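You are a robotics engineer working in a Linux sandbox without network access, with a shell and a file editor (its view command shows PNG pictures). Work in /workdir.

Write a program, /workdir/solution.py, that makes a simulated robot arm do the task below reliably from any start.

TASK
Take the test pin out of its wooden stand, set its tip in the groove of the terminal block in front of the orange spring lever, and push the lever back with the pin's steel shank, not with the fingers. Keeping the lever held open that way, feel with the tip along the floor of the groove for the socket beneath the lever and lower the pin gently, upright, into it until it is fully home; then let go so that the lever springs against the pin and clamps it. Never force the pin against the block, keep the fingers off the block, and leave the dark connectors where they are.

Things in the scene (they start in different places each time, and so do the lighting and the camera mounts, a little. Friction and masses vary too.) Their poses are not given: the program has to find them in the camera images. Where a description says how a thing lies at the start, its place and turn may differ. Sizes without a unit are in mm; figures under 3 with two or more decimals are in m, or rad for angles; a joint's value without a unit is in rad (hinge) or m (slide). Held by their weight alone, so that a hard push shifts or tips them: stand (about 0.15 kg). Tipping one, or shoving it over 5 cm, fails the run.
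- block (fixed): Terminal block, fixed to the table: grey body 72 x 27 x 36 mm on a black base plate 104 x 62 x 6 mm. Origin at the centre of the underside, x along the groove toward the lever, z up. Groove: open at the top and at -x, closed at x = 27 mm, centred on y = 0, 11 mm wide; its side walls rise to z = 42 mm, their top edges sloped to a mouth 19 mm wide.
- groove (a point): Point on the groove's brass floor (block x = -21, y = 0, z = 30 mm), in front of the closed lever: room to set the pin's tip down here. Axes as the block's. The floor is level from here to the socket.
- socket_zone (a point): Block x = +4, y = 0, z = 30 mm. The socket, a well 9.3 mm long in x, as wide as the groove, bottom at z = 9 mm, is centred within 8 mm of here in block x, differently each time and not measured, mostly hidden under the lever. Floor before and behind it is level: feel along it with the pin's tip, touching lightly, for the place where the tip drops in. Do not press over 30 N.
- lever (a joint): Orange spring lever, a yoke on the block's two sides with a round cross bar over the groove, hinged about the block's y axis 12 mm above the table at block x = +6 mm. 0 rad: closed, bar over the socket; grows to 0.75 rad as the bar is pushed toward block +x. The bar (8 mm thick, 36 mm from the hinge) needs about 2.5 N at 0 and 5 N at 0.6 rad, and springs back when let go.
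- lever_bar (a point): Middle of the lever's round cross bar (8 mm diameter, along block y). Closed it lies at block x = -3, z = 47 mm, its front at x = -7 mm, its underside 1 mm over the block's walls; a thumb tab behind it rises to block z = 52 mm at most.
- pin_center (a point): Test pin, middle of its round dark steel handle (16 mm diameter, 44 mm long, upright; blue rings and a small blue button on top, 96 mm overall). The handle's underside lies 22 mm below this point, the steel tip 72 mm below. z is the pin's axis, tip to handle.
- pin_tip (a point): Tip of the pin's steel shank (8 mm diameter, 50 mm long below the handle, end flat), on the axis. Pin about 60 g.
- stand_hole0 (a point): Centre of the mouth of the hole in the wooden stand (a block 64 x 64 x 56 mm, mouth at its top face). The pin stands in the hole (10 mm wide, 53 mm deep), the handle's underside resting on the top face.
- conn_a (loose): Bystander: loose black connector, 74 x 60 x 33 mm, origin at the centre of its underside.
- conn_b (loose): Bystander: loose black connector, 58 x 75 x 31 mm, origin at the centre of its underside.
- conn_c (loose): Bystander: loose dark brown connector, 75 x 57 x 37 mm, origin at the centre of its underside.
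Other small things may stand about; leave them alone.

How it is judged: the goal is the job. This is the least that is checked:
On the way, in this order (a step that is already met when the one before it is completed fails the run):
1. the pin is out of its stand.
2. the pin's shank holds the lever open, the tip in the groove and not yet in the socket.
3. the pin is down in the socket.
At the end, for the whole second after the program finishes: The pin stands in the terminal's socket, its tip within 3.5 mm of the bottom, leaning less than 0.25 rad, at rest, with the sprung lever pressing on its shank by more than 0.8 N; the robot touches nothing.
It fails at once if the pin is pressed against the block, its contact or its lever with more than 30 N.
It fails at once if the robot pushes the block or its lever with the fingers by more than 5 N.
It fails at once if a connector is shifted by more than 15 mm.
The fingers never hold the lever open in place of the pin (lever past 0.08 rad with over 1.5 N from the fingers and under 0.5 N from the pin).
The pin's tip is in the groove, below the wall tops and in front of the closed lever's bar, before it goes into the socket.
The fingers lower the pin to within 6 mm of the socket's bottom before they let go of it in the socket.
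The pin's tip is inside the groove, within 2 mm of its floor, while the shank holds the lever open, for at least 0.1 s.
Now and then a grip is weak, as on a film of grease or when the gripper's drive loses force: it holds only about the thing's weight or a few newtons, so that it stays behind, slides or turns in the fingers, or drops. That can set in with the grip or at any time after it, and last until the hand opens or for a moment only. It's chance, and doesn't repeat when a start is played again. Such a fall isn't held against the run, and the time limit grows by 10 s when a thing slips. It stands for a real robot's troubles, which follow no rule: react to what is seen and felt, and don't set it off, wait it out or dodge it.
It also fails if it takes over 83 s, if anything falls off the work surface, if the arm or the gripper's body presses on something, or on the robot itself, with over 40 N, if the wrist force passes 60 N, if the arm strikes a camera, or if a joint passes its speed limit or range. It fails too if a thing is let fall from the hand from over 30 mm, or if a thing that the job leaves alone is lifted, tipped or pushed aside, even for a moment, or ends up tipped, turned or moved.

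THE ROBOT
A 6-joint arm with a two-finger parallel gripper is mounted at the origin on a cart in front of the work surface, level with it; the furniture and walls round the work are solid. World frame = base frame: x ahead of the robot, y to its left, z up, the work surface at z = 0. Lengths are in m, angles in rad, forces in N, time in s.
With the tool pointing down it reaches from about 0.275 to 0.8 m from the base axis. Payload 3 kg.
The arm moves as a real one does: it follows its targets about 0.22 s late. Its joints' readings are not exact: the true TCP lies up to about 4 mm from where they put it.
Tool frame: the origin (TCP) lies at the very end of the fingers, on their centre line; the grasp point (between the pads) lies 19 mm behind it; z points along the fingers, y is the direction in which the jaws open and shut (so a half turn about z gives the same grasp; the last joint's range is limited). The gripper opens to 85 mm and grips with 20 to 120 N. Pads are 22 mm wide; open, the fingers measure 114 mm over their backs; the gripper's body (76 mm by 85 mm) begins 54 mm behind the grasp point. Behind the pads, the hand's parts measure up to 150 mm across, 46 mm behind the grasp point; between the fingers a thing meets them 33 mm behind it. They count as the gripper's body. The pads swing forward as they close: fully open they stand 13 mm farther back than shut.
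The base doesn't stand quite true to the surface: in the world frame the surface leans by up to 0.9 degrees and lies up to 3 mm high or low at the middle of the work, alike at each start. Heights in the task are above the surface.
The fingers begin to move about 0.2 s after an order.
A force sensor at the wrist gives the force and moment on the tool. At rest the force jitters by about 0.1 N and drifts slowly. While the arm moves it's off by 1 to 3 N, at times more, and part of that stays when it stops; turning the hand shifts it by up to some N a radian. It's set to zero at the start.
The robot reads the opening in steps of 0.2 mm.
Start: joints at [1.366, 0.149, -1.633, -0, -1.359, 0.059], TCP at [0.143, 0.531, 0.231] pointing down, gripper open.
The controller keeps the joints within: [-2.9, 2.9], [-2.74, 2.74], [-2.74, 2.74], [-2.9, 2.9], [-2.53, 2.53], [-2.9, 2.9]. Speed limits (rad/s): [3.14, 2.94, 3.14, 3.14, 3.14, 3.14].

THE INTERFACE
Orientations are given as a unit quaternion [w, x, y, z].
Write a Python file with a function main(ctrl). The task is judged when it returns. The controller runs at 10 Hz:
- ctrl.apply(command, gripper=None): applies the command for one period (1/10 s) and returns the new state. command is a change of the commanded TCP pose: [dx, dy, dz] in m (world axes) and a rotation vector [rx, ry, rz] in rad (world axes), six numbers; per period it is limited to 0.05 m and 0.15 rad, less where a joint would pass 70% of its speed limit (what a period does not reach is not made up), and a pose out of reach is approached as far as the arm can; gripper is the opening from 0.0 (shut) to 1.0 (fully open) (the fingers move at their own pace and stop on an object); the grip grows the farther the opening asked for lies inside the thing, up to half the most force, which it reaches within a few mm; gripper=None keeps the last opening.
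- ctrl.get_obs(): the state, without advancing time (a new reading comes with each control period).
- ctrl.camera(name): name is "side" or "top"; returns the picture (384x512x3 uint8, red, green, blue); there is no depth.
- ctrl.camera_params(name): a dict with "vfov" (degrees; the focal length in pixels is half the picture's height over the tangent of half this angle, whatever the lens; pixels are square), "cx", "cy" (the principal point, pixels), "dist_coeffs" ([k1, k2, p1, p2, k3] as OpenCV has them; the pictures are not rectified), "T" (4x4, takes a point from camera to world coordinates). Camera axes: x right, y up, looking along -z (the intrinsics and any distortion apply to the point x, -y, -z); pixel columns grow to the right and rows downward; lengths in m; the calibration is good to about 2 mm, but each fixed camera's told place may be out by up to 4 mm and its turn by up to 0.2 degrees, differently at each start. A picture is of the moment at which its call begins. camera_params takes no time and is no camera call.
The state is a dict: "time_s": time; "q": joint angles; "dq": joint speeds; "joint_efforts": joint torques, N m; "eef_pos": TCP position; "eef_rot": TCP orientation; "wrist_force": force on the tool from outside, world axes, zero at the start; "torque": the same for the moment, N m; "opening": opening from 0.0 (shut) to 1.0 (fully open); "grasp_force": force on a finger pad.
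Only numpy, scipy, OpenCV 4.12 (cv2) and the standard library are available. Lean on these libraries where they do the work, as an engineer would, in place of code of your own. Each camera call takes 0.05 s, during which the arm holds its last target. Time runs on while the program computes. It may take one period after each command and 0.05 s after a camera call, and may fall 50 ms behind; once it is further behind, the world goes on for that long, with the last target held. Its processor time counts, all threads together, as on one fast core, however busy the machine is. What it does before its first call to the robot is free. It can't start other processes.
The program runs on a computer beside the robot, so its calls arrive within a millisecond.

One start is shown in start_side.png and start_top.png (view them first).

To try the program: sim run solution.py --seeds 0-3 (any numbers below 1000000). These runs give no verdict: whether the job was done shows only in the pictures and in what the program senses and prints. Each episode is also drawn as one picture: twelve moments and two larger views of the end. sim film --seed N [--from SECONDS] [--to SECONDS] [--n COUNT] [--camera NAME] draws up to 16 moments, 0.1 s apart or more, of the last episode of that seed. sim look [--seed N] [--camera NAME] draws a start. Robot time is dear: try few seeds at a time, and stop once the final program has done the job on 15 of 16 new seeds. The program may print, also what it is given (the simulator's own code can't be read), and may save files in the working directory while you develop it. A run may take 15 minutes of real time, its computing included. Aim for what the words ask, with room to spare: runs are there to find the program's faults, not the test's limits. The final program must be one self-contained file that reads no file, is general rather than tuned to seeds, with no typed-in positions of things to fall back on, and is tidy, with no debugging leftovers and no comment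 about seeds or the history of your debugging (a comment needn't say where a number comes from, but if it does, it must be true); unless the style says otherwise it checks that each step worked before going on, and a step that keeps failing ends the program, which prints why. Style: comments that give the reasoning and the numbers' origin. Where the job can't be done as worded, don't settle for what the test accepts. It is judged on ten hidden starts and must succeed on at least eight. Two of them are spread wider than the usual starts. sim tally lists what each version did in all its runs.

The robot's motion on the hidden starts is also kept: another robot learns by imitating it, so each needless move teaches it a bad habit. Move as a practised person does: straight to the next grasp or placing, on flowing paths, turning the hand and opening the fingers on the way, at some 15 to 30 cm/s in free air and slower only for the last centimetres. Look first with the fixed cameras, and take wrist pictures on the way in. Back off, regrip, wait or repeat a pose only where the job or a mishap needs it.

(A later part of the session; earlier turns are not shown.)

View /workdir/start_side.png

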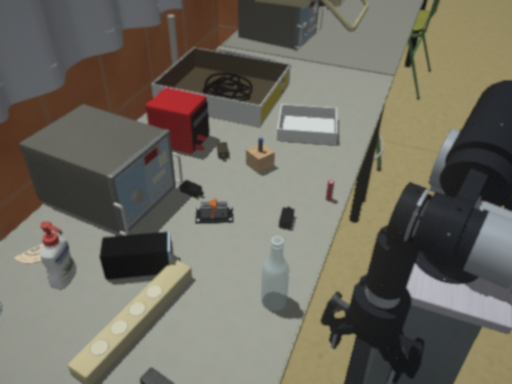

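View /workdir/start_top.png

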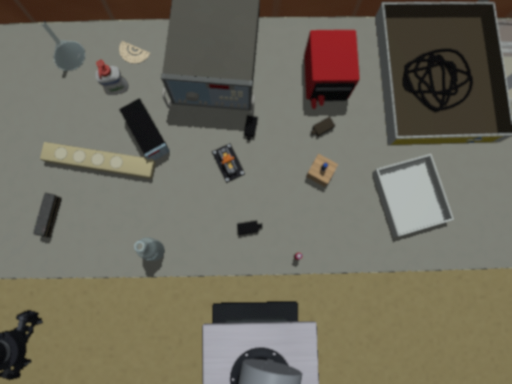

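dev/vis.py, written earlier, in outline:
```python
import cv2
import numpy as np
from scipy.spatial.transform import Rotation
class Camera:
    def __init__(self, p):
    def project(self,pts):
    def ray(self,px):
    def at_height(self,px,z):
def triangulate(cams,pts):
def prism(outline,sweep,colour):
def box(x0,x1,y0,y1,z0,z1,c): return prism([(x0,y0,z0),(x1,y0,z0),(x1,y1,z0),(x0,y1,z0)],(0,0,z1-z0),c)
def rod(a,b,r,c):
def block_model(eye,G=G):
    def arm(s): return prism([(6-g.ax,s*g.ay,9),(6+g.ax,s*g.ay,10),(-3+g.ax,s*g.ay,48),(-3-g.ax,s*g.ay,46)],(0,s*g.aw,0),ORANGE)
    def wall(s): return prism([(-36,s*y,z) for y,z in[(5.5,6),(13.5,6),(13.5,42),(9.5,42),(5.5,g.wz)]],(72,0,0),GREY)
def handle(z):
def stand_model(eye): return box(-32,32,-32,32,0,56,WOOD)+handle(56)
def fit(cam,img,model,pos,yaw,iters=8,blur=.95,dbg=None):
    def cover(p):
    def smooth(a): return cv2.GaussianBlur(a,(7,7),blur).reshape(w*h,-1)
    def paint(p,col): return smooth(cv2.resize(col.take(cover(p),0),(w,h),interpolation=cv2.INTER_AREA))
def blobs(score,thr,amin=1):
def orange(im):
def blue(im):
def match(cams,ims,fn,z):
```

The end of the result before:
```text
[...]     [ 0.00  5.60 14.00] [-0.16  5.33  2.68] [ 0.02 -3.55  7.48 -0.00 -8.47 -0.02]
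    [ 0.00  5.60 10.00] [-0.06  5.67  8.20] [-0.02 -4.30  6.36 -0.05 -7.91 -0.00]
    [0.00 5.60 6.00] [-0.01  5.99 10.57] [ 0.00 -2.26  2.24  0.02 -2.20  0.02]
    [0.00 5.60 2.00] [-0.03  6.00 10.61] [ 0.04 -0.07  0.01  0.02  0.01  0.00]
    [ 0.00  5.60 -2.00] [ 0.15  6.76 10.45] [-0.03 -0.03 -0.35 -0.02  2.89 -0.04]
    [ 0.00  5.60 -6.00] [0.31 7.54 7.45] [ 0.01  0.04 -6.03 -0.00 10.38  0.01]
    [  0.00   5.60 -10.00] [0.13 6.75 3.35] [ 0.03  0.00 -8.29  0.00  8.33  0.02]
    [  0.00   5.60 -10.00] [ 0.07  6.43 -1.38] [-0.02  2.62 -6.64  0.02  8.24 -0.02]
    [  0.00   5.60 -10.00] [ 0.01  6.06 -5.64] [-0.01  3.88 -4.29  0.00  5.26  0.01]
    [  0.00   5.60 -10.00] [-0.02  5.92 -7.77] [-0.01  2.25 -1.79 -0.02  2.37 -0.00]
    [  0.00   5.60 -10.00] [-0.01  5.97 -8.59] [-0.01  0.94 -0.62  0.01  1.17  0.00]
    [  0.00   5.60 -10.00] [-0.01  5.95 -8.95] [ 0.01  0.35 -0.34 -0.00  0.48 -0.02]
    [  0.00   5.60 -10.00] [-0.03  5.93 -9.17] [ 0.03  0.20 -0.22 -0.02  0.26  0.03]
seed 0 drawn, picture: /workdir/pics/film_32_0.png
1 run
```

```bash
cd /workdir/dev; cat > kin.py <<'E'
import pickle,numpy as np
from scipy.spatial.transform import Rotation as R
from scipy.optimize import least_squares
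np.set_printoptions(precision=2,suppress=True,linewidth=200,floatmode='fixed')
AX=np.array([[0,0,1],[0,1,0],[0,-1,0],[0,0,1],[0,-1,0],[0,0,1.]])
def fk(q,p,s4=1):
    offs=[[0,0,p[0]],[0,0,p[1]],[0,p[4],p[2]],[0,p[5],0],[0,0,p[3]],[0,0,0]]
    r=R.identity();x=np.zeros(3);J=[]
    for i in range(6):
        a=AX[i]*(s4 if i==3 else 1);J.append((r.apply(a),x));r=r*R.from_rotvec(a*q[i]);x=x+r.apply(offs[i])
    return x,r,np.array([np.r_[np.cross(a,x-o),a] for a,o in J]).T
if __name__=='__main__':
    D=[pickle.load(open('data/e1_%s.pkl'%f,'rb')) for f in('465','631')]
    O=[l[2] for d in D for l in d['L'][:130:3]]
    for s4 in(-1,1):
        f=least_squares(lambda p:np.concatenate([fk(o['q'],p,s4)[0]-o['eef_pos'] for o in O]),[.2,.4,.4,.3,0,0]);print(s4,f.x*1e3,f.fun.std()*1e3)
    p=f.x;print([(fk(o['q'],p)[1].inv()*R.from_quat(o['eef_rot'],scalar_first=True)).as_rotvec()*1e3 for o in O[::20]])
    d=D[0];Rt=R.from_rotvec([0,0,d['yaw']])*R.from_rotvec([np.pi,0,0]);q0=None
    for t,c,o in d['L']:
        if 9.8<o['time_s']<15 or 18.8<o['time_s']<22.7:
            e=np.linalg.solve(fk(o['q'],p)[2],np.r_[c-o['eef_pos'],(Rt*R.from_quat(o['eef_rot'],scalar_first=True).inv()).as_rotvec()])
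            print('%.2f'%o['time_s'],t[:2],e[:5]*1e3,(o['q']-q0)[:5]*1e3,o['joint_efforts'][:5],'%.1f'%o['wrist_force'][2])
        q0=o['q']
E
python3 kin.py
```

```text
-1 [223.45 376.91 504.31 259.11 -82.31  49.99] 0.2649897709817623
1 [282.99 376.83 504.30 318.57  18.08 -50.44] 4.036116749382278e-08
[array([  -0.00,   -0.00, 3141.59]), array([  -0.00,    0.00, 3141.59]), array([  -0.00,   -0.00, 3141.59]), array([  -0.00,   -0.00, 3141.59]), array([   0.00,    0.00, 3141.59])]
9.84 w [-0.57  1.16 -0.08  1.12  0.18] [ 0.00 -0.06  0.02  0.04  0.00] [-11.80  -4.33   6.47   3.16   2.25] 9.1
9.94 w [-0.52  1.16 -0.09  1.12  0.17] [-0.04 -0.00  0.01 -0.01  0.01] [-11.81  -4.40   6.43   3.15   2.26] 9.0
10.14 li [-0.56 -0.97  0.77  1.13 -2.79] [ 0.03  0.01 -0.00  0.00 -0.02] [-11.77  -6.17   6.78   3.12   2.09] 9.1
10.24 li [ -0.55  -6.83   3.15   1.18 -11.06] [-0.00  0.00  0.00 -0.04  0.02] [-11.84 -15.82   8.64   3.21   0.93] 9.1
10.34 li [ -0.55 -15.72   6.75   1.14 -23.50] [-0.01  0.02 -0.02  0.06  0.01] [-11.76 -37.89  13.15   3.14  -2.14] 9.0
10.44 li [ -1.14 -25.94  11.66   2.33 -34.89] [-0.01 -0.75 -0.12 -0.03 -4.46] [-11.79 -61.24  21.39   3.18  -3.52] -1.5
10.54 li [ -2.40 -30.44  17.63   4.74 -37.28] [ -0.01  -7.40   0.27   0.03 -15.94] [-11.83 -62.13  34.70   3.43  -2.55] -1.4
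10.64 li [ -2.01 -28.96  18.37   4.01 -38.88] [ -0.02 -13.30   6.22   0.00 -17.13] [-11.81 -55.23  31.85   3.69  -2.58] -1.0
10.74 li [ -1.22 -25.98  16.52   2.39 -39.39] [  0.05 -14.20   9.32  -0.00 -18.06] [-11.80 -51.75  30.09   3.96  -2.44] -0.4
10.84 li [ -0.82 -23.50  15.38   0.24 -38.00] [ -0.02 -12.90   8.43   1.39 -18.72] [-11.86 -51.11  30.64   2.72  -2.40] -1.8
10.94 li [ -0.69 -20.54  14.62  -0.08 -35.14] [  0.01 -11.54   7.90   0.06 -18.55] [-11.81 -50.68  30.99   2.53  -2.32] -1.4
11.04 li [ -0.55 -16.85  12.92  -0.28 -30.59] [ -0.01 -10.20   7.72  -0.04 -17.07] [-11.81 -49.53  30.50   2.41  -2.43] -0.4
11.14 li [ -0.50 -12.36  10.16  -0.38 -23.69] [  0.01  -8.60   6.97   0.00 -15.20] [-11.85 -48.21  30.25   2.12  -2.25] -0.5
11.24 li [ -0.50  -7.17   6.32  -0.39 -14.59] [ -0.02  -6.53   5.51   0.02 -12.10] [-11.81 -46.93  29.94   1.90  -2.21] -0.8
11.34 w [-0.49 -2.84  2.70 -0.42 -6.69] [-0.00 -4.23  3.72  0.02 -7.90] [-11.89 -46.42  29.95   1.68  -2.17] -1.0
11.44 w [-0.51 -0.81  0.90 -0.34 -2.66] [-0.01 -2.01  1.83 -0.02 -4.05] [-11.87 -47.20  30.34   1.49  -2.13] -1.3
11.54 w [-0.59 -0.13  0.29 -0.19 -0.87] [ 0.00 -0.66  0.64 -0.01 -1.82] [-11.83 -48.30  30.80   1.26  -2.24] -1.2
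11.64 w [-0.65  0.12  0.02 -0.12 -0.12] [ 0.02 -0.24  0.29 -0.00 -0.77] [-11.88 -48.74  30.89   1.01  -2.21] -0.7
11.74 w [-0.63  0.30 -0.18 -0.13  0.23] [-0.01 -0.18  0.20  0.00 -0.35] [-11.85 -48.75  30.97   0.76  -2.25] -1.0
11.94 ca [-5.18 -3.55 -5.13 -0.20  1.05] [ 0.01 -0.29  0.18 -0.01 -0.18] [-14.35 -50.55  29.28   0.39  -2.22] -1.1
12.04 ca [-16.19 -13.80 -18.70  -0.61   2.92] [-1.85 -1.53 -0.01  0.03 -0.02] [-14.73 -55.08  18.30   0.15  -1.91] -1.5
12.14 ca [-29.53 -26.40 -38.32  -1.65   5.66] [-6.74 -5.69 -1.37 -0.02  0.06] [-16.71 -57.73   0.33  -0.04  -1.19] -0.8
12.24 ca [-44.46 -37.66 -50.18  -1.02   8.52] [-13.44 -11.60 -13.90   0.01  -0.01] [-18.06 -58.09   3.47  -0.24   0.27] -0.9
12.34 ca [-59.40 -46.66 -56.39   0.26  11.11] [-20.87 -16.88 -22.37  -0.02  -0.01] [-19.05 -58.18   5.90  -0.47   2.34] -0.6
12.44 ca [-72.68 -52.88 -61.08   0.40  10.46] [-28.27 -21.27 -25.13   0.02   2.96] [-19.53 -56.25   6.37  -0.63   2.15] -0.1
12.54 ca [-84.90 -56.17 -63.71   0.29   9.16] [-34.91 -24.06 -26.34  -0.04   2.93] [-20.14 -53.89   6.18  -0.60   2.20] -0.2
12.64 ca [-96.14 -56.42 -63.09   0.24   8.29] [-41.02 -25.28 -26.99   0.02   1.72] [-20.74 -51.35   6.72  -0.55   2.27] -0.4
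12.74 ca [-105.61  -53.50  -59.10    0.18    6.94] [-46.66 -25.22 -26.45  -0.00   1.53] [-21.03 -48.43   7.46  -0.53   2.27] 0.0
12.84 ca [-112.73  -47.81  -52.39    0.14    5.73] [-51.42 -23.62 -24.36   0.00   0.92] [-20.99 -45.47   8.11  -0.46   2.20] -0.5
12.94 ca [-116.95  -39.92  -43.70    0.09    4.77] [-54.88 -20.77 -21.09   0.01   0.49] [-20.62 -42.71   8.73  -0.41   2.24] -0.9
13.04 ca [-117.55  -30.55  -33.92    0.08    4.12] [-56.93 -17.05 -17.01  -0.03   0.20] [-19.95 -40.36   9.07  -0.43   2.25] -0.0
13.14 ca [-114.15  -20.60  -23.91    0.01    3.79] [-57.18 -12.84 -12.62   0.04   0.06] [-19.00 -38.61   9.31  -0.35   2.23] -0.5
13.24 ca [-106.52  -11.21  -14.64   -0.01    3.71] [-55.49  -8.43  -8.22  -0.01  -0.00] [-17.65 -37.69   9.35  -0.34   2.23] -1.6
13.34 ca [-94.55  -3.24  -6.85  -0.00   3.76] [-51.94  -4.49  -4.36  -0.03  -0.00] [-16.14 -37.62   9.22  -0.35   2.20] -0.7
13.44 ca [-78.48   2.57  -1.24  -0.05   3.87] [-46.42  -1.34  -1.25   0.03   0.01] [-14.30 -38.16   9.00  -0.34   2.23] 0.0
13.54 ca [-58.60   6.53   2.66  -0.01   3.96] [-39.12   0.04   0.00  -0.03   0.01] [-12.29 -30.62  12.19  -0.23   2.21] -1.2
13.64 ca [-35.31   8.80   4.86  -0.00   4.04] [-29.98  -0.02  -0.01  -0.00  -0.03] [ -9.75 -17.53  17.40  -0.27   2.65] -1.3
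13.74 ca [-15.75  11.90   2.92  -0.51   7.30] [-19.15  -0.00  -0.02   0.03   1.86] [-8.84  0.98 22.41 -0.32  2.28] -0.6
13.84 ca [-6.05 17.26 -3.13 -1.02 16.91] [-9.31  1.18  0.05 -0.02  2.96] [-9.88 11.52 22.67 -0.38  2.60] -0.2
13.94 ca [ -2.34  19.89 -10.75  -1.34  26.18] [-3.50  5.99 -0.01  0.02  7.01] [-10.97   8.82  15.26  -0.41   2.70] -0.6
14.04 ca [ -0.65  20.05 -17.82  -2.08  30.81] [-1.20  8.74 -0.34 -0.03 11.73] [-11.54   6.96   3.66  -0.44   2.62] -0.2
14.14 ca [ -0.40  18.12 -16.74  -1.71  29.11] [-0.49  9.55 -6.06 -0.00 14.26] [-11.66   4.95   6.60  -0.49   2.45] -0.9
14.24 ca [ -0.74  12.75 -10.16  -0.78  20.45] [-0.27  8.99 -8.02  0.03 13.65] [-11.68   1.58   9.02  -0.55   2.25] -1.2
14.34 w [-0.86  6.50 -4.52 -0.29 10.20] [-0.19  6.58 -5.31 -0.01 10.21] [-11.66  -0.62   9.06  -0.53   2.08] -0.9
14.44 w [-0.73  3.24 -1.95 -0.19  4.71] [-0.19  3.32 -2.49  0.00  5.48] [-11.71   0.24   8.37  -0.62   2.16] -1.3
14.54 w [-0.58  2.17 -0.98 -0.31  2.30] [-0.08  1.07 -0.99  0.00  2.43] [-11.73   1.85   7.87  -0.61   2.17] -0.7
14.64 w [-0.46  1.89 -0.57 -0.42  1.24] [-0.05  0.27 -0.43  0.00  1.08] [-11.68   2.52   7.61  -0.65   2.24] -0.9
14.74 w [-0.44  1.72 -0.28 -0.39  0.78] [-0.03  0.18 -0.29 -0.03  0.45] [-11.71   2.59   7.61  -0.71   2.24] -0.9
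14.94 pr [-0.47  2.12 -0.47 -0.34  1.59] [-0.01  0.27 -0.23  0.01  0.29] [-11.79   2.91   7.49  -0.81   2.30] -0.8
18.84 pr [-0.44  2.87 -0.64 -0.30  2.70] [-0.01  0.76 -0.39  0.04  1.09] [-11.66   2.38   7.17  -2.46   2.25] -0.9
18.94 pr [-0.48  2.91 -0.62 -0.27  2.71] [ 0.04  0.70 -0.39 -0.03  1.09] [-11.59   2.33   7.12  -2.47   2.34] -0.7
19.04 pr [-0.43  2.97 -0.74 -0.30  2.78] [-0.03  0.66 -0.27 -0.00  1.05] [-11.63   3.21   6.53  -2.52   2.33] 4.2
19.14 pr [-0.39  3.45 -1.19 -0.39  3.39] [ 0.02  0.23  0.05 -0.01  0.51] [-11.60   6.35   5.47  -2.54   2.72] 9.3
19.24 w [-0.33  3.20 -1.26 -0.47  2.87] [ 0.00  0.25  0.05 -0.03  0.53] [-11.61   7.89   4.68  -2.58   2.96] 14.4
19.34 w [-0.25  3.12 -1.35 -0.54  2.55] [-0.02  0.07  0.07 -0.02  0.33] [-11.63   8.91   4.37  -2.56   3.16] 16.6
19.44 w [-0.26  3.10 -1.31 -0.60  2.42] [ 0.03  0.01 -0.05  0.04  0.14] [-11.66   9.31   4.20  -2.54   3.27] 17.5
19.54 w [-0.25  3.03 -1.32 -0.62  2.35] [-0.01  0.06  0.01  0.02  0.07] [-11.61   9.43   4.11  -2.59   3.26] 18.0
19.64 w [-0.26  3.04 -1.34 -0.63  2.34] [ 0.01 -0.01  0.01 -0.01  0.02] [-11.60   9.51   4.08  -2.55   3.25] 18.2
19.84 sl [-0.52  3.58 -0.07 -0.60  1.61] [-0.02  0.03  0.01 -0.02  0.02] [-11.78   9.83   4.56  -2.55   3.26] 18.4
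19.94 sl [-0.84  4.06  1.19 -0.59  0.92] [ 0.02  0.09  0.01  0.02 -0.01] [-12.25  10.59   6.32  -2.55   3.02] 20.6
20.04 sl [-1.12  4.51  2.45 -0.58  0.18] [-0.01  0.12  0.02  0.00  0.04] [-12.89  11.99   8.89  -2.51   2.70] 23.9
20.14 sl [-1.44  4.91  3.66 -0.47 -0.51] [ 0.01  0.18  0.09 -0.06 -0.04] [-13.53  13.47  11.63  -2.56   2.33] 27.5
20.24 sl [-1.75  5.33  4.92 -0.40 -1.24] [ 0.00  0.17  0.02 -0.03  0.01] [-14.19  14.99  14.63  -2.51   1.96] 31.3
20.34 sl [-2.01  5.68  6.13 -0.35 -1.96] [-0.04  0.22  0.07 -0.01  0.01] [-14.82  16.50  16.57  -2.54   1.56] 33.7
20.44 sl [-2.31  5.58  6.56 -0.43 -2.60] [ 0.04  0.66  0.83  0.04 -0.05] [-15.19  14.53  17.33  -2.50   1.15] 30.6
20.54 sl [-1.76  5.38  6.93 -0.56 -3.20] [-0.81  0.75  0.88  0.12 -0.08] [-12.91  13.89  18.34  -2.56   0.79] 29.9
20.64 sl [-1.69  5.24  7.49 -0.56 -3.84] [-0.30  0.73  0.74  0.02 -0.07] [-13.55  13.37  19.49  -2.54   0.36] 28.8
20.74 sl [-1.72  5.12  8.02 -0.58 -4.46] [-0.16  0.71  0.77  0.02 -0.08] [-13.88  12.71  20.70  -2.51  -0.05] 27.7
20.84 sl [-1.50  5.02  8.44 -0.58 -5.27] [-0.35  0.71  0.89 -0.08  0.10] [-12.70  11.83  21.24  -2.52  -0.49] 24.6
20.94 sl [-1.48  4.73  8.79 -0.51 -5.44] [-0.37  0.86  0.94  0.07 -0.55] [-13.15  10.86  22.30  -2.58  -0.28] 23.1
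21.04 sl [-1.77  4.55  9.25 -0.22 -5.13] [-0.12  0.79  0.89 -0.00 -1.07] [-13.38   9.97  23.19  -2.55  -0.26] 21.1
21.14 sl [-1.54  4.34  9.56 -0.26 -5.83] [-0.40  0.80  0.99 -0.01 -0.00] [-12.74   8.99  24.03  -2.54  -0.77] 18.7
21.24 sl [-1.33  4.12  9.96 -0.23 -6.58] [-0.42  0.81  0.89 -0.06  0.03] [-12.49   8.10  24.85  -2.58  -1.11] 15.9
21.34 sl [-1.43  3.91 10.30 -0.14 -6.62] [-0.27  0.81  0.94  0.06 -0.62] [-12.45   7.18  25.57  -2.50  -0.87] 13.8
21.44 sl [-1.50  3.80 10.62  0.03 -6.58] [-0.27  0.80  0.95 -0.03 -0.64] [-12.25   6.24  26.30  -2.54  -1.20] 10.9
21.54 sl [-1.42  3.72 10.86 -0.00 -7.06] [-0.32  0.83  0.94 -0.02  0.05] [-11.99   5.52  26.95  -2.48  -1.52] 9.0
21.64 sl [-1.37  3.65 11.06 -0.03 -7.41] [-0.30  0.87  0.95  0.01  0.00] [-11.92   4.86  27.49  -2.58  -1.81] 6.9
21.74 sl [-1.29  3.64 11.15 -0.11 -7.68] [-0.31  0.87  1.02  0.03  0.02] [-11.92   4.29  27.87  -2.52  -2.04] 5.3
21.84 sl [-1.24  3.65 11.24 -0.11 -7.83] [-0.31  0.90  1.01 -0.02 -0.03] [-11.89   4.04  29.24  -2.53  -2.42] 4.2
21.94 sl [-1.45  3.36  9.98  0.31 -5.43] [-0.31  1.29  2.45  0.01 -2.63] [-11.73   1.60  30.96  -2.58  -2.18] -0.5
22.04 sl [-1.27  3.31  6.95  0.12 -3.13] [-0.30  1.14  4.01 -0.01 -2.18] [-11.75   1.64  29.45  -2.60  -2.22] -0.5
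22.14 sl [-1.04  3.42  4.72 -0.16 -1.76] [-0.33  0.94  3.19 -0.02 -1.26] [-11.74   1.98  29.33  -2.67  -2.24] -0.9
22.24 sl [-0.99  3.51  3.65 -0.30 -0.86] [-0.25  0.97  2.06  0.05 -0.80] [-11.80   1.97  29.64  -2.66  -2.24] -0.8
22.34 sl [-1.02  3.57  3.11 -0.27 -0.27] [-0.25  1.03  1.55 -0.02 -0.53] [-11.68   1.75  29.83  -2.79  -2.21] -1.0
22.44 sl [-1.00  3.56  2.77 -0.27  0.07] [-0.28  1.09  1.34  0.01 -0.26] [-11.64   1.70  29.91  -2.79  -2.18] -0.9
22.54 sl [-1.01  3.60  2.58 -0.24  0.26] [-0.26  1.05  1.21 -0.04 -0.12] [-11.66   1.68  29.93  -2.87  -2.19] -0.9
22.64 sl [-1.01  3.56  2.45 -0.26  0.38] [-0.27  1.11  1.13  0.02 -0.04] [-11.68   1.63  29.99  -2.88  -2.23] -0.8
```

```bash
cd /workdir/dev; cat > e3.py <<'E'
import numpy as np
from scipy.spatial.transform import Rotation
AXES=np.array([[0,0,1],[0,1,0],[0,-1,0],[0,0,1],[0,-1,0],[0,0,1.]])
LINKS=np.array([[0,0,282.99],[0,0,376.83],[0,18.08,504.30],[0,-50.44,0],[0,0,318.57],[0,0,0]])*1e-3
def fk(q):
    r=Rotation.identity();x=np.zeros(3);J=[]
    for a,l,t in zip(AXES,LINKS,q):
        J.append((r.apply(a),x));r=r*Rotation.from_rotvec(a*t);x=x+r.apply(l)
    return x,r*Rotation.from_rotvec([0,0,np.pi]),np.array([np.r_[np.cross(a,x-o),a] for a,o in J]).T
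def main(ctrl):
    np.set_printoptions(precision=2,suppress=True,linewidth=200,floatmode='fixed')
    o=ctrl.get_obs();q=o['q'].copy();p0,R0,J=fk(q);c=np.zeros(3);sp,sR=p0,R0;s=np.zeros(6);k=np.zeros(6)
    W=np.array([5,5,4.4,0,3.5,0])*1e-3
    for v,n in [((0,0,-.5),10),((0,0,0),4),((0.1,.4,0),12),((0,0,-.5),10),((.4,0,-.5),8),((-.4,0,-.5),8),((0,0,0),6),((0,0,4),6),((0,0,-4),6),((0,0,0),8)]:
        for i in range(n):
            c+=v;p,R,J=fk(q);dq=np.linalg.solve(J,np.r_[p0+c*1e-3-p,(R0*R.inv()).as_rotvec()]);q=q+dq
            s1=np.clip(s+dq/.0002,-1,1);k=k*.6+(s1-s)*W;s=s1
            p,R,_=fk(q+k*.8)
            o=ctrl.apply(np.r_[p-sp,(R*sR.inv()).as_rotvec()]);sp,sR=p,R
            print(c,(o['eef_pos']-p0)*1e3,(q-o['q'])[:5]*1e3,o['joint_efforts'][:5])
E
cd ..; sim run dev/e3.py --seeds 0
```

```text
seed 0: ran (9.1 s)
  peaks (forces smoothed over 0.04 s; joint_speed as a share of its limit): {'wrist_N': 0.48, 'joint_speed': 0.03}
  printed:
    [ 0.00  0.00 -0.50] [-0.01 -0.01 -0.02] [-0.01  0.28 -0.66  0.00  0.96] [  0.02 -21.57  24.28  -0.64   0.16]
    [ 0.00  0.00 -1.00] [-0.02 -0.02 -0.03] [-0.01  0.53 -1.37 -0.03  1.97] [  0.02 -12.68  19.74  -0.72   1.29]
    [ 0.00  0.00 -1.50] [-0.01 -0.00 -0.02] [-0.01  0.83 -2.07 -0.00  2.93] [ 0.04 -9.18 16.64 -0.72  2.29]
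    [ 0.00  0.00 -2.00] [0.07 0.29 0.00] [ 0.00  1.13 -2.80  0.01  3.00] [-0.01 -6.86 13.80 -0.78  2.39]
    [ 0.00  0.00 -2.50] [ 0.18  0.92 -0.00] [-0.02  1.42 -3.48  0.00  1.94] [ 0.07 -4.49 10.71 -0.79  2.18]
    [ 0.00  0.00 -3.00] [ 0.24  1.17 -0.02] [ 0.01  1.70 -4.16 -0.02  2.11] [ 0.00 -1.96  7.06 -0.80  2.31]
    [ 0.00  0.00 -3.50] [ 0.21  1.05 -0.58] [-0.01  1.98 -3.71 -0.00  1.95] [ 0.03  1.01  8.61 -0.86  2.29]
    [ 0.00  0.00 -4.00] [ 0.10  0.55 -1.64] [-0.03  1.96 -2.62  0.03  2.09] [ 0.08 -0.42  9.02 -0.90  2.32]
    [ 0.00  0.00 -4.50] [ 0.05  0.36 -2.82] [-0.05  1.07 -2.21  0.00  2.03] [ 0.04 -3.54  9.00 -0.88  2.29]
    [ 0.00  0.00 -5.00] [ 0.07  0.27 -3.57] [ 0.01  0.73 -2.08  0.01  2.04] [ 0.06 -3.12  8.89 -0.97  2.30]
    [ 0.00  0.00 -5.00] [ 0.04  0.25 -4.03] [-0.03  0.58 -1.33 -0.01  1.10] [ 0.06 -2.80  8.97 -0.94  2.26]
    [ 0.00  0.00 -5.00] [ 0.03  0.26 -4.29] [-0.05  0.50 -0.88  0.02  0.47] [ 0.02 -2.75  8.97 -1.01  2.29]
    [ 0.00  0.00 -5.00] [ 0.04  0.25 -4.39] [-0.02  0.50 -0.68  0.00  0.21] [ 0.03 -2.75  8.92 -0.95  2.23]
    [ 0.00  0.00 -5.00] [ 0.06  0.26 -4.43] [-0.01  0.49 -0.62  0.02  0.08] [ 0.04 -2.77  8.87 -0.99  2.24]
    [ 0.10  0.40 -5.00] [ 0.03  0.25 -4.43] [-0.04  1.60  0.64 -0.03 -0.06] [-0.28 -1.83 11.93 -1.04  2.13]
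    [ 0.20  0.80 -5.00] [ 0.04  0.24 -4.46] [-0.07  2.63  1.84 -0.01 -0.18] [-1.34  1.92 21.63 -1.07  1.60]
    [ 0.30  1.20 -5.00] [ 0.04  0.22 -4.89] [-0.12  2.88  3.00  0.03 -0.34] [-2.71 -1.70 28.23 -1.10  0.70]
    [ 0.40  1.60 -5.00] [ 0.01  0.13 -5.73] [-0.14  2.45  4.21 -0.01 -0.45] [-4.07 -3.06 34.05 -1.12 -0.29]
    [ 0.50  2.00 -5.00] [ 0.15  0.77 -5.53] [-0.17  2.35  3.72  0.01 -0.57] [-5.55 -2.93 32.09 -1.22 -0.93]
    [ 0.60  2.40 -5.00] [ 0.37  1.78 -4.79] [-0.18  2.51  2.39 -0.00 -0.71] [-7.03 -2.37 31.29 -1.21 -1.36]
    [ 0.70  2.80 -5.00] [ 0.50  2.39 -4.53] [-0.24  2.66  2.02  0.05 -0.85] [-8.51 -2.39 31.60 -1.27 -1.61]
    [ 0.80  3.20 -5.00] [ 0.57  2.85 -4.51] [-0.26  2.67  1.98 -0.02 -0.95] [-9.56 -2.58 31.81 -1.19 -1.83]
    [ 0.90  3.60 -5.00] [ 0.68  3.31 -4.46] [-0.28  2.70  1.94 -0.00 -1.07] [-10.13  -2.60  31.79  -1.24  -2.02]
    [ 1.00  4.00 -5.00] [ 0.75  3.76 -4.49] [-0.35  2.69  1.98  0.00 -1.24] [-10.60  -2.67  31.74  -1.32  -2.42]
    [ 1.10  4.40 -5.00] [ 0.87  4.23 -4.44] [-0.36  2.71  1.91  0.02 -1.38] [-11.10  -2.67  31.83  -1.29  -2.68]
    [ 1.20  4.80 -5.00] [ 0.91  4.38 -4.47] [-0.38  2.70  1.97  0.02 -0.66] [-11.54  -2.76  31.78  -1.35  -2.20]
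    [ 1.20  4.80 -5.50] [ 0.94  4.53 -4.55] [-0.38  1.96  0.29  0.02  1.02] [-11.95  -2.99  30.18  -1.33  -1.75]
    [ 1.20  4.80 -6.00] [ 0.92  4.47 -5.02] [-0.37  1.43 -0.38  0.01  2.00] [-12.32  -3.35  23.13  -1.39  -0.02]
    [ 1.20  4.80 -6.50] [ 0.93  4.44 -5.30] [-0.36  1.22 -1.06  0.02  2.99] [-12.73  -3.19  19.40  -1.43   1.46]
    [ 1.20  4.80 -7.00] [ 0.93  4.43 -5.49] [-0.35  1.16 -1.76  0.01  3.95] [-13.03  -3.05  16.74  -1.45   2.77]
    [ 1.20  4.80 -7.50] [ 1.07  5.13 -5.62] [-0.35  1.20 -2.46 -0.01  2.65] [-13.42  -3.01  14.21  -1.47   2.13]
    [ 1.20  4.80 -8.00] [ 1.14  5.53 -5.82] [-0.38  1.17 -3.12  0.01  2.26] [-13.75  -2.99  11.45  -1.49   2.25]
    [ 1.20  4.80 -8.50] [ 1.21  5.84 -5.98] [-0.37  1.15 -3.83  0.00  2.22] [-14.13  -3.05   8.15  -1.52   2.34]
    [ 1.20  4.80 -9.00] [ 1.21  5.95 -6.40] [-0.39  1.18 -3.97 -0.02  2.09] [-14.47  -2.78   7.82  -1.55   2.24]
    [ 1.20  4.80 -9.50] [ 1.11  5.40 -7.53] [-0.38  1.17 -2.69 -0.00  2.12] [-14.81  -3.07   9.29  -1.55   2.28]
    [  1.20   4.80 -10.00] [ 1.07  5.19 -8.32] [-0.37  1.12 -2.17 -0.01  2.09] [-15.16  -3.13   8.97  -1.58   2.28]
    [  1.60   4.80 -10.50] [ 1.51  5.05 -8.85] [-0.26  1.39 -1.78  0.02  2.02] [-11.60  -2.91   8.83  -1.58   2.28]
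    [  2.00   4.80 -11.00] [ 1.86  4.96 -9.39] [-0.32  1.58 -1.49  0.01  1.97] [-11.76  -2.92   8.86  -1.63   2.25]
    [  2.40   4.80 -11.50] [ 2.06  4.96 -9.90] [-0.66  1.67 -1.37  0.01  1.97] [-11.93  -2.86   8.86  -1.67   2.23]
    [  2.80   4.80 -12.00] [  2.27   4.99 -10.44] [-1.01  1.67 -1.29 -0.00  1.96] [-11.89  -2.96   8.82  -1.67   2.31]
    [  3.20   4.80 -12.50] [  2.56   5.02 -10.93] [-1.21  1.72 -1.25  0.00  1.92] [-11.91  -3.06   8.77  -1.74   2.29]
    [  3.60   4.80 -13.00] [  2.89   5.03 -11.43] [-1.35  1.73 -1.24  0.01  1.95] [-11.91  -2.99   8.84  -1.76   2.25]
    [  4.00   4.80 -13.50] [  3.25   5.03 -11.94] [-1.42  1.73 -1.21  0.03  1.93] [-11.95  -3.05   8.77  -1.75   2.28]
    [  4.40   4.80 -14.00] [  3.62   5.03 -12.45] [-1.45  1.73 -1.21 -0.01  1.96] [-11.93  -3.04   8.83  -1.80   2.24]
    [  4.00   4.80 -14.50] [  3.90   5.08 -12.92] [-0.28  1.20 -1.86  0.01  2.02] [-8.86 -3.26  8.70 -1.82  2.27]
    [  3.60   4.80 -15.00] [  3.88   5.11 -13.45] [ 0.39  0.84 -2.21 -0.01  2.04] [ 1.18 -3.48  8.61 -1.86  2.31]
    [  3.20   4.80 -15.50] [  3.89   5.04 -13.97] [ 1.11  0.68 -2.35  0.01  2.07] [ 4.60 -3.33  8.68 -1.84  2.32]
    [  2.80   4.80 -16.00] [  3.87   4.97 -14.45] [ 1.82  0.66 -2.41 -0.00  2.07] [ 7.21 -3.25  8.72 -1.86  2.28]
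    [  2.40   4.80 -16.50] [  3.86   4.87 -14.94] [ 2.54  0.65 -2.45  0.03  2.09] [10.22 -3.25  8.71 -1.92  2.32]
    [  2.00   4.80 -17.00] [  3.84   4.76 -15.45] [ 3.27  0.65 -2.43  0.01  2.08] [13.89 -3.20  8.75 -1.89  2.29]
    [  1.60   4.80 -17.50] [  3.40   4.79 -15.94] [ 3.19  0.65 -2.46  0.01  2.09] [12.50 -3.25  8.70 -1.97  2.29]
    [  1.20   4.80 -18.00] [  2.47   4.94 -16.43] [ 2.18  0.65 -2.46  0.01  2.08] [11.91 -3.20  8.72 -1.99  2.27]
    [  1.20   4.80 -18.00] [  1.73   5.02 -16.92] [ 0.85  0.62 -1.50  0.01  1.09] [11.72 -3.25  8.87 -2.03  2.21]
    [  1.20   4.80 -18.00] [  1.34   5.04 -17.27] [ 0.17  0.54 -0.88 -0.02  0.49] [11.68 -3.24  9.00 -2.04  2.29]
    [  1.20   4.80 -18.00] [  1.19   5.08 -17.38] [-0.11  0.54 -0.67 -0.02  0.18] [11.78 -3.25  8.81 -2.07  2.25]
    [  1.20   4.80 -18.00] [  1.19   5.07 -17.43] [-0.13  0.53 -0.56  0.02  0.09] [11.85 -3.23  8.74 -2.11  2.27]
    [  1.20   4.80 -18.00] [  1.18   5.07 -17.45] [-0.13  0.55 -0.51  0.00  0.01] [11.65 -3.22  8.79 -2.11  2.28]
    [  1.20   4.80 -18.00] [  1.16   5.08 -17.46] [-0.17  0.54 -0.50 -0.01 -0.02] [11.58 -3.22  8.72 -2.20  2.24]
    [  1.20   4.80 -14.00] [  1.18   5.07 -17.46] [-0.13 -2.05  4.75  0.00 -7.83] [ 11.43 -12.52  13.51  -2.17   1.37]
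    [  1.20   4.80 -10.00] [  1.18   5.07 -17.47] [ -0.14  -4.55  10.10   0.01 -15.64] [ 11.36 -39.05  29.90  -2.24  -2.61]
    [ 1.20  4.80 -6.00] [  0.93   3.95 -16.36] [ -0.16  -6.86  13.37   0.00 -16.85] [ 11.21 -55.39  35.14  -2.24  -2.46]
    [ 1.20  4.80 -2.00] [  1.01   4.30 -11.34] [ -0.14  -6.40  11.79  -0.01 -15.47] [ 11.09 -50.96  31.92  -2.24  -2.25]
    [1.20 4.80 2.00] [ 1.19  5.12 -5.77] [ -0.14  -4.69  10.50  -0.01 -15.83] [ 11.01 -47.82  31.23  -2.30  -2.39]
    [1.20 4.80 6.00] [ 1.21  5.21 -1.25] [ -0.13  -3.69  10.56   0.01 -15.85] [ 10.86 -47.97  31.89  -2.23  -2.37]
    [1.20 4.80 2.00] [1.21 5.19 2.38] [-0.12  0.53 -0.17 -0.00 -0.94] [ 10.71 -42.50  28.54  -2.33  -1.82]
    [ 1.20  4.80 -2.00] [1.20 5.16 2.78] [-0.13  2.83 -6.52 -0.01  7.97] [ 10.60 -24.43  20.47  -2.30  -0.55]
    [ 1.20  4.80 -6.00] [1.19 5.18 2.78] [ -0.16   5.13 -12.05   0.01  15.78] [ 10.48 -10.39   7.21  -2.40   2.97]
    [  1.20   4.80 -10.00] [1.37 5.98 1.21] [ -0.15   7.52 -14.29   0.03  16.77] [10.32  3.27  6.60 -2.39  2.33]
    [  1.20   4.80 -14.00] [ 1.30  5.62 -3.46] [ -0.14   7.75 -12.70   0.02  16.10] [10.22 -0.38  8.78 -2.41  2.41]
    [  1.20   4.80 -18.00] [ 1.17  5.07 -8.73] [ -0.15   6.53 -11.54  -0.00  16.34] [10.10 -2.98  8.99 -2.47  2.42]
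    [  1.20   4.80 -18.00] [  1.14   4.99 -13.16] [-0.17  3.33 -6.12 -0.03  8.61] [10.00 -4.38  9.78 -2.53  2.19]
    [  1.20   4.80 -18.00] [  1.16   4.97 -15.83] [-0.15  1.36 -2.89  0.01  3.81] [ 9.87 -4.86  9.86 -2.52  2.15]
    [  1.20   4.80 -18.00] [  1.19   5.12 -16.71] [-0.13  0.72 -1.81 -0.00  1.71] [ 9.75 -3.88  8.96 -2.51  2.23]
    [  1.20   4.80 -18.00] [  1.20   5.22 -17.01] [-0.16  0.61 -1.33  0.01  0.71] [ 9.70 -3.27  8.80 -2.57  2.26]
    [  1.20   4.80 -18.00] [  1.20   5.20 -17.15] [-0.16  0.63 -1.02  0.03  0.35] [ 9.49 -3.20  8.79 -2.64  2.22]
    [  1.20   4.80 -18.00] [  1.19   5.14 -17.31] [-0.15  0.57 -0.75  0.02  0.16] [ 9.38 -3.25  8.82 -2.56  2.25]
    [  1.20   4.80 -18.00] [  1.19   5.12 -17.37] [-0.14  0.57 -0.65  0.02  0.07] [ 9.30 -3.23  8.79 -2.60  2.29]
    [  1.20   4.80 -18.00] [  1.19   5.10 -17.42] [-0.13  0.55 -0.57  0.00  0.02] [ 9.12 -3.18  8.81 -2.67  2.24]
seed 0 drawn, picture: /workdir/pics/film_33_0.png
1 run
```

```bash
cd /workdir/dev; cat > t2.py <<'E'
import os;os.environ['OPENBLAS_NUM_THREADS']='1'
from vis import *
import pickle,time
np.set_printoptions(precision=2,suppress=True,linewidth=200)
res=pickle.load(open('res.pkl','rb'));DD={}
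def orange2(im):
    r,g,b=np.moveaxis(im,2,0);s=np.minimum(np.minimum(2*(r-g),4*(g-b)),r-b)/(r+20)
    s=cv2.morphologyEx(np.maximum(s,0),cv2.MORPH_TOPHAT,np.ones((11,11),'u1'))
    return cv2.GaussianBlur(s,(0,0),1.5)
def blue2(im):
    r,g,b=np.moveaxis(im,2,0);return np.maximum(b-np.maximum(r,g),0)/(b+20)
g=np.mgrid[.25:.8:.003,-.5:.5:.003];sh=g.shape[1:]
for s in range(24):
    d=pickle.load(open('data/s%03d.pkl'%s,'rb'))
    cams=[Camera(d['p'][n]) for n in('top','side')];ims=[d[n][0].astype('f4') for n in('top','side')];DD[s]=cams,ims
    out=[]
    for fn,z,k in((orange2,.047,0),(blue2,.1,1)):
        pts=np.c_[g.reshape(2,-1).T,np.full(g[0].size,z)]
        m=[cv2.dilate(cv2.remap(fn(i),c.project(pts).reshape(*sh,2).astype('f4'),None,1),np.ones((9,9),'u1')) for c,i in zip(cams,ims)]
        v=np.minimum(*m).ravel();i=v.argmax();far=np.linalg.norm(pts-pts[i],axis=1)>.07;j=(v*far).argmax()
        out+=[np.linalg.norm((pts[i]-res[s][k][0][0])[:2]),v[i],v[j],*pts[j][:2]]
    print(s,np.array(out))
def cost(G):
    return sum(fit(c,i,lambda e:block_model(e,G),f[0],f[1],2,G['blur'])[2] for s in(0,1,3,4,5,7,8,12,14,17,18,19) for c,i,f in zip(*DD[s],res[s][0]))
best=cost(G)
for rep in range(4):
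    for k in G:
        st=.05 if k=='blur' else (1 if rep<2 else .5)
        for sg in(1,-1):
            while True:
                H=dict(G);H[k]+=sg*st;c=cost(H)
                if c<best-1:best=c;G.update(H)
                else:break
    print(best,G)
E
python3 t2.py
```

```text
0 [0.01 0.62 0.28 0.5  0.22 0.01 0.39 0.06 0.77 0.22]
1 [ 0.01  0.61  0.26  0.67 -0.15  0.01  0.37  0.05  0.77 -0.23]
2 [0.01 0.6  0.26 0.5  0.25 0.01 0.37 0.06 0.78 0.14]
3 [ 0.02  0.65  0.21  0.54 -0.25  0.02  0.32  0.07  0.77  0.22]
4 [0.01 0.53 0.24 0.5  0.14 0.01 0.35 0.04 0.79 0.18]
5 [ 0.02  0.56  0.16  0.49  0.2   0.02  0.39  0.05  0.78 -0.22]
6 [ 0.01  0.51  0.19  0.42 -0.24  0.02  0.32  0.06  0.78  0.19]
7 [ 0.01  0.63  0.24  0.57 -0.15  0.02  0.31  0.07  0.77  0.22]
8 [0.02 0.51 0.24 0.52 0.02 0.02 0.28 0.01 0.76 0.21]
9 [ 0.01  0.58  0.3   0.46 -0.24  0.01  0.26  0.06  0.79  0.2 ]
10 [0.01 0.47 0.25 0.6  0.02 0.02 0.27 0.03 0.76 0.22]
11 [0.02 0.54 0.27 0.42 0.16 0.01 0.37 0.05 0.75 0.22]
12 [ 0.01  0.64  0.24  0.46 -0.09  0.02  0.37  0.07  0.78  0.22]
13 [ 0.01  0.61  0.28  0.58 -0.11  0.02  0.33  0.06  0.78  0.14]
14 [ 0.02  0.63  0.27  0.63 -0.28  0.02  0.31  0.05  0.76  0.15]
15 [0.02 0.52 0.2  0.63 0.06 0.02 0.3  0.02 0.79 0.13]
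16 [ 0.01  0.63  0.29  0.55 -0.3   0.02  0.33  0.06  0.77 -0.23]
17 [ 0.02  0.49  0.27  0.5  -0.    0.01  0.32  0.03  0.78  0.14]
18 [ 0.02  0.66  0.25  0.6  -0.16  0.02  0.34  0.06  0.78  0.2 ]
19 [ 0.02  0.53  0.32  0.56 -0.24  0.02  0.32  0.05  0.77 -0.21]
20 [ 0.01  0.65  0.27  0.42 -0.23  0.01  0.3   0.07  0.78  0.2 ]
21 [0.02 0.59 0.26 0.64 0.1  0.02 0.34 0.04 0.78 0.13]
22 [ 0.01  0.54  0.2   0.56 -0.17  0.02  0.3   0.04  0.76  0.23]
23 [ 0.01  0.56  0.22  0.51  0.08  0.02  0.37  0.05  0.77 -0.18]
6373.797 {'sx': 45, 'sy': 24, 'sr': 5, 'sh': 13, 'ay': 12.5, 'aw': 4, 'ax': 3, 'by': 17, 'tx': 11, 'ty': 10, 'tz': 51, 'b0': -25, 'wz': 38, 'blur': 0.95}
5926.3364 {'sx': 45, 'sy': 24, 'sr': 4, 'sh': 14, 'ay': 14.5, 'aw': 4, 'ax': 3, 'by': 12, 'tx': 11, 'ty': 11, 'tz': 51, 'b0': -26, 'wz': 39, 'blur': 1.0}
5780.5312 {'sx': 44.5, 'sy': 23.5, 'sr': 3.5, 'sh': 15.0, 'ay': 14.0, 'aw': 4, 'ax': 4.0, 'by': 11.5, 'tx': 11.5, 'ty': 11, 'tz': 51, 'b0': -25.5, 'wz': 39.5, 'blur': 1.05}
5753.181 {'sx': 44.5, 'sy': 23.5, 'sr': 3.0, 'sh': 15.0, 'ay': 14.0, 'aw': 4, 'ax': 3.5, 'by': 11.0, 'tx': 11.5, 'ty': 11, 'tz': 51, 'b0': -25.5, 'wz': 39.0, 'blur': 1.05}
```

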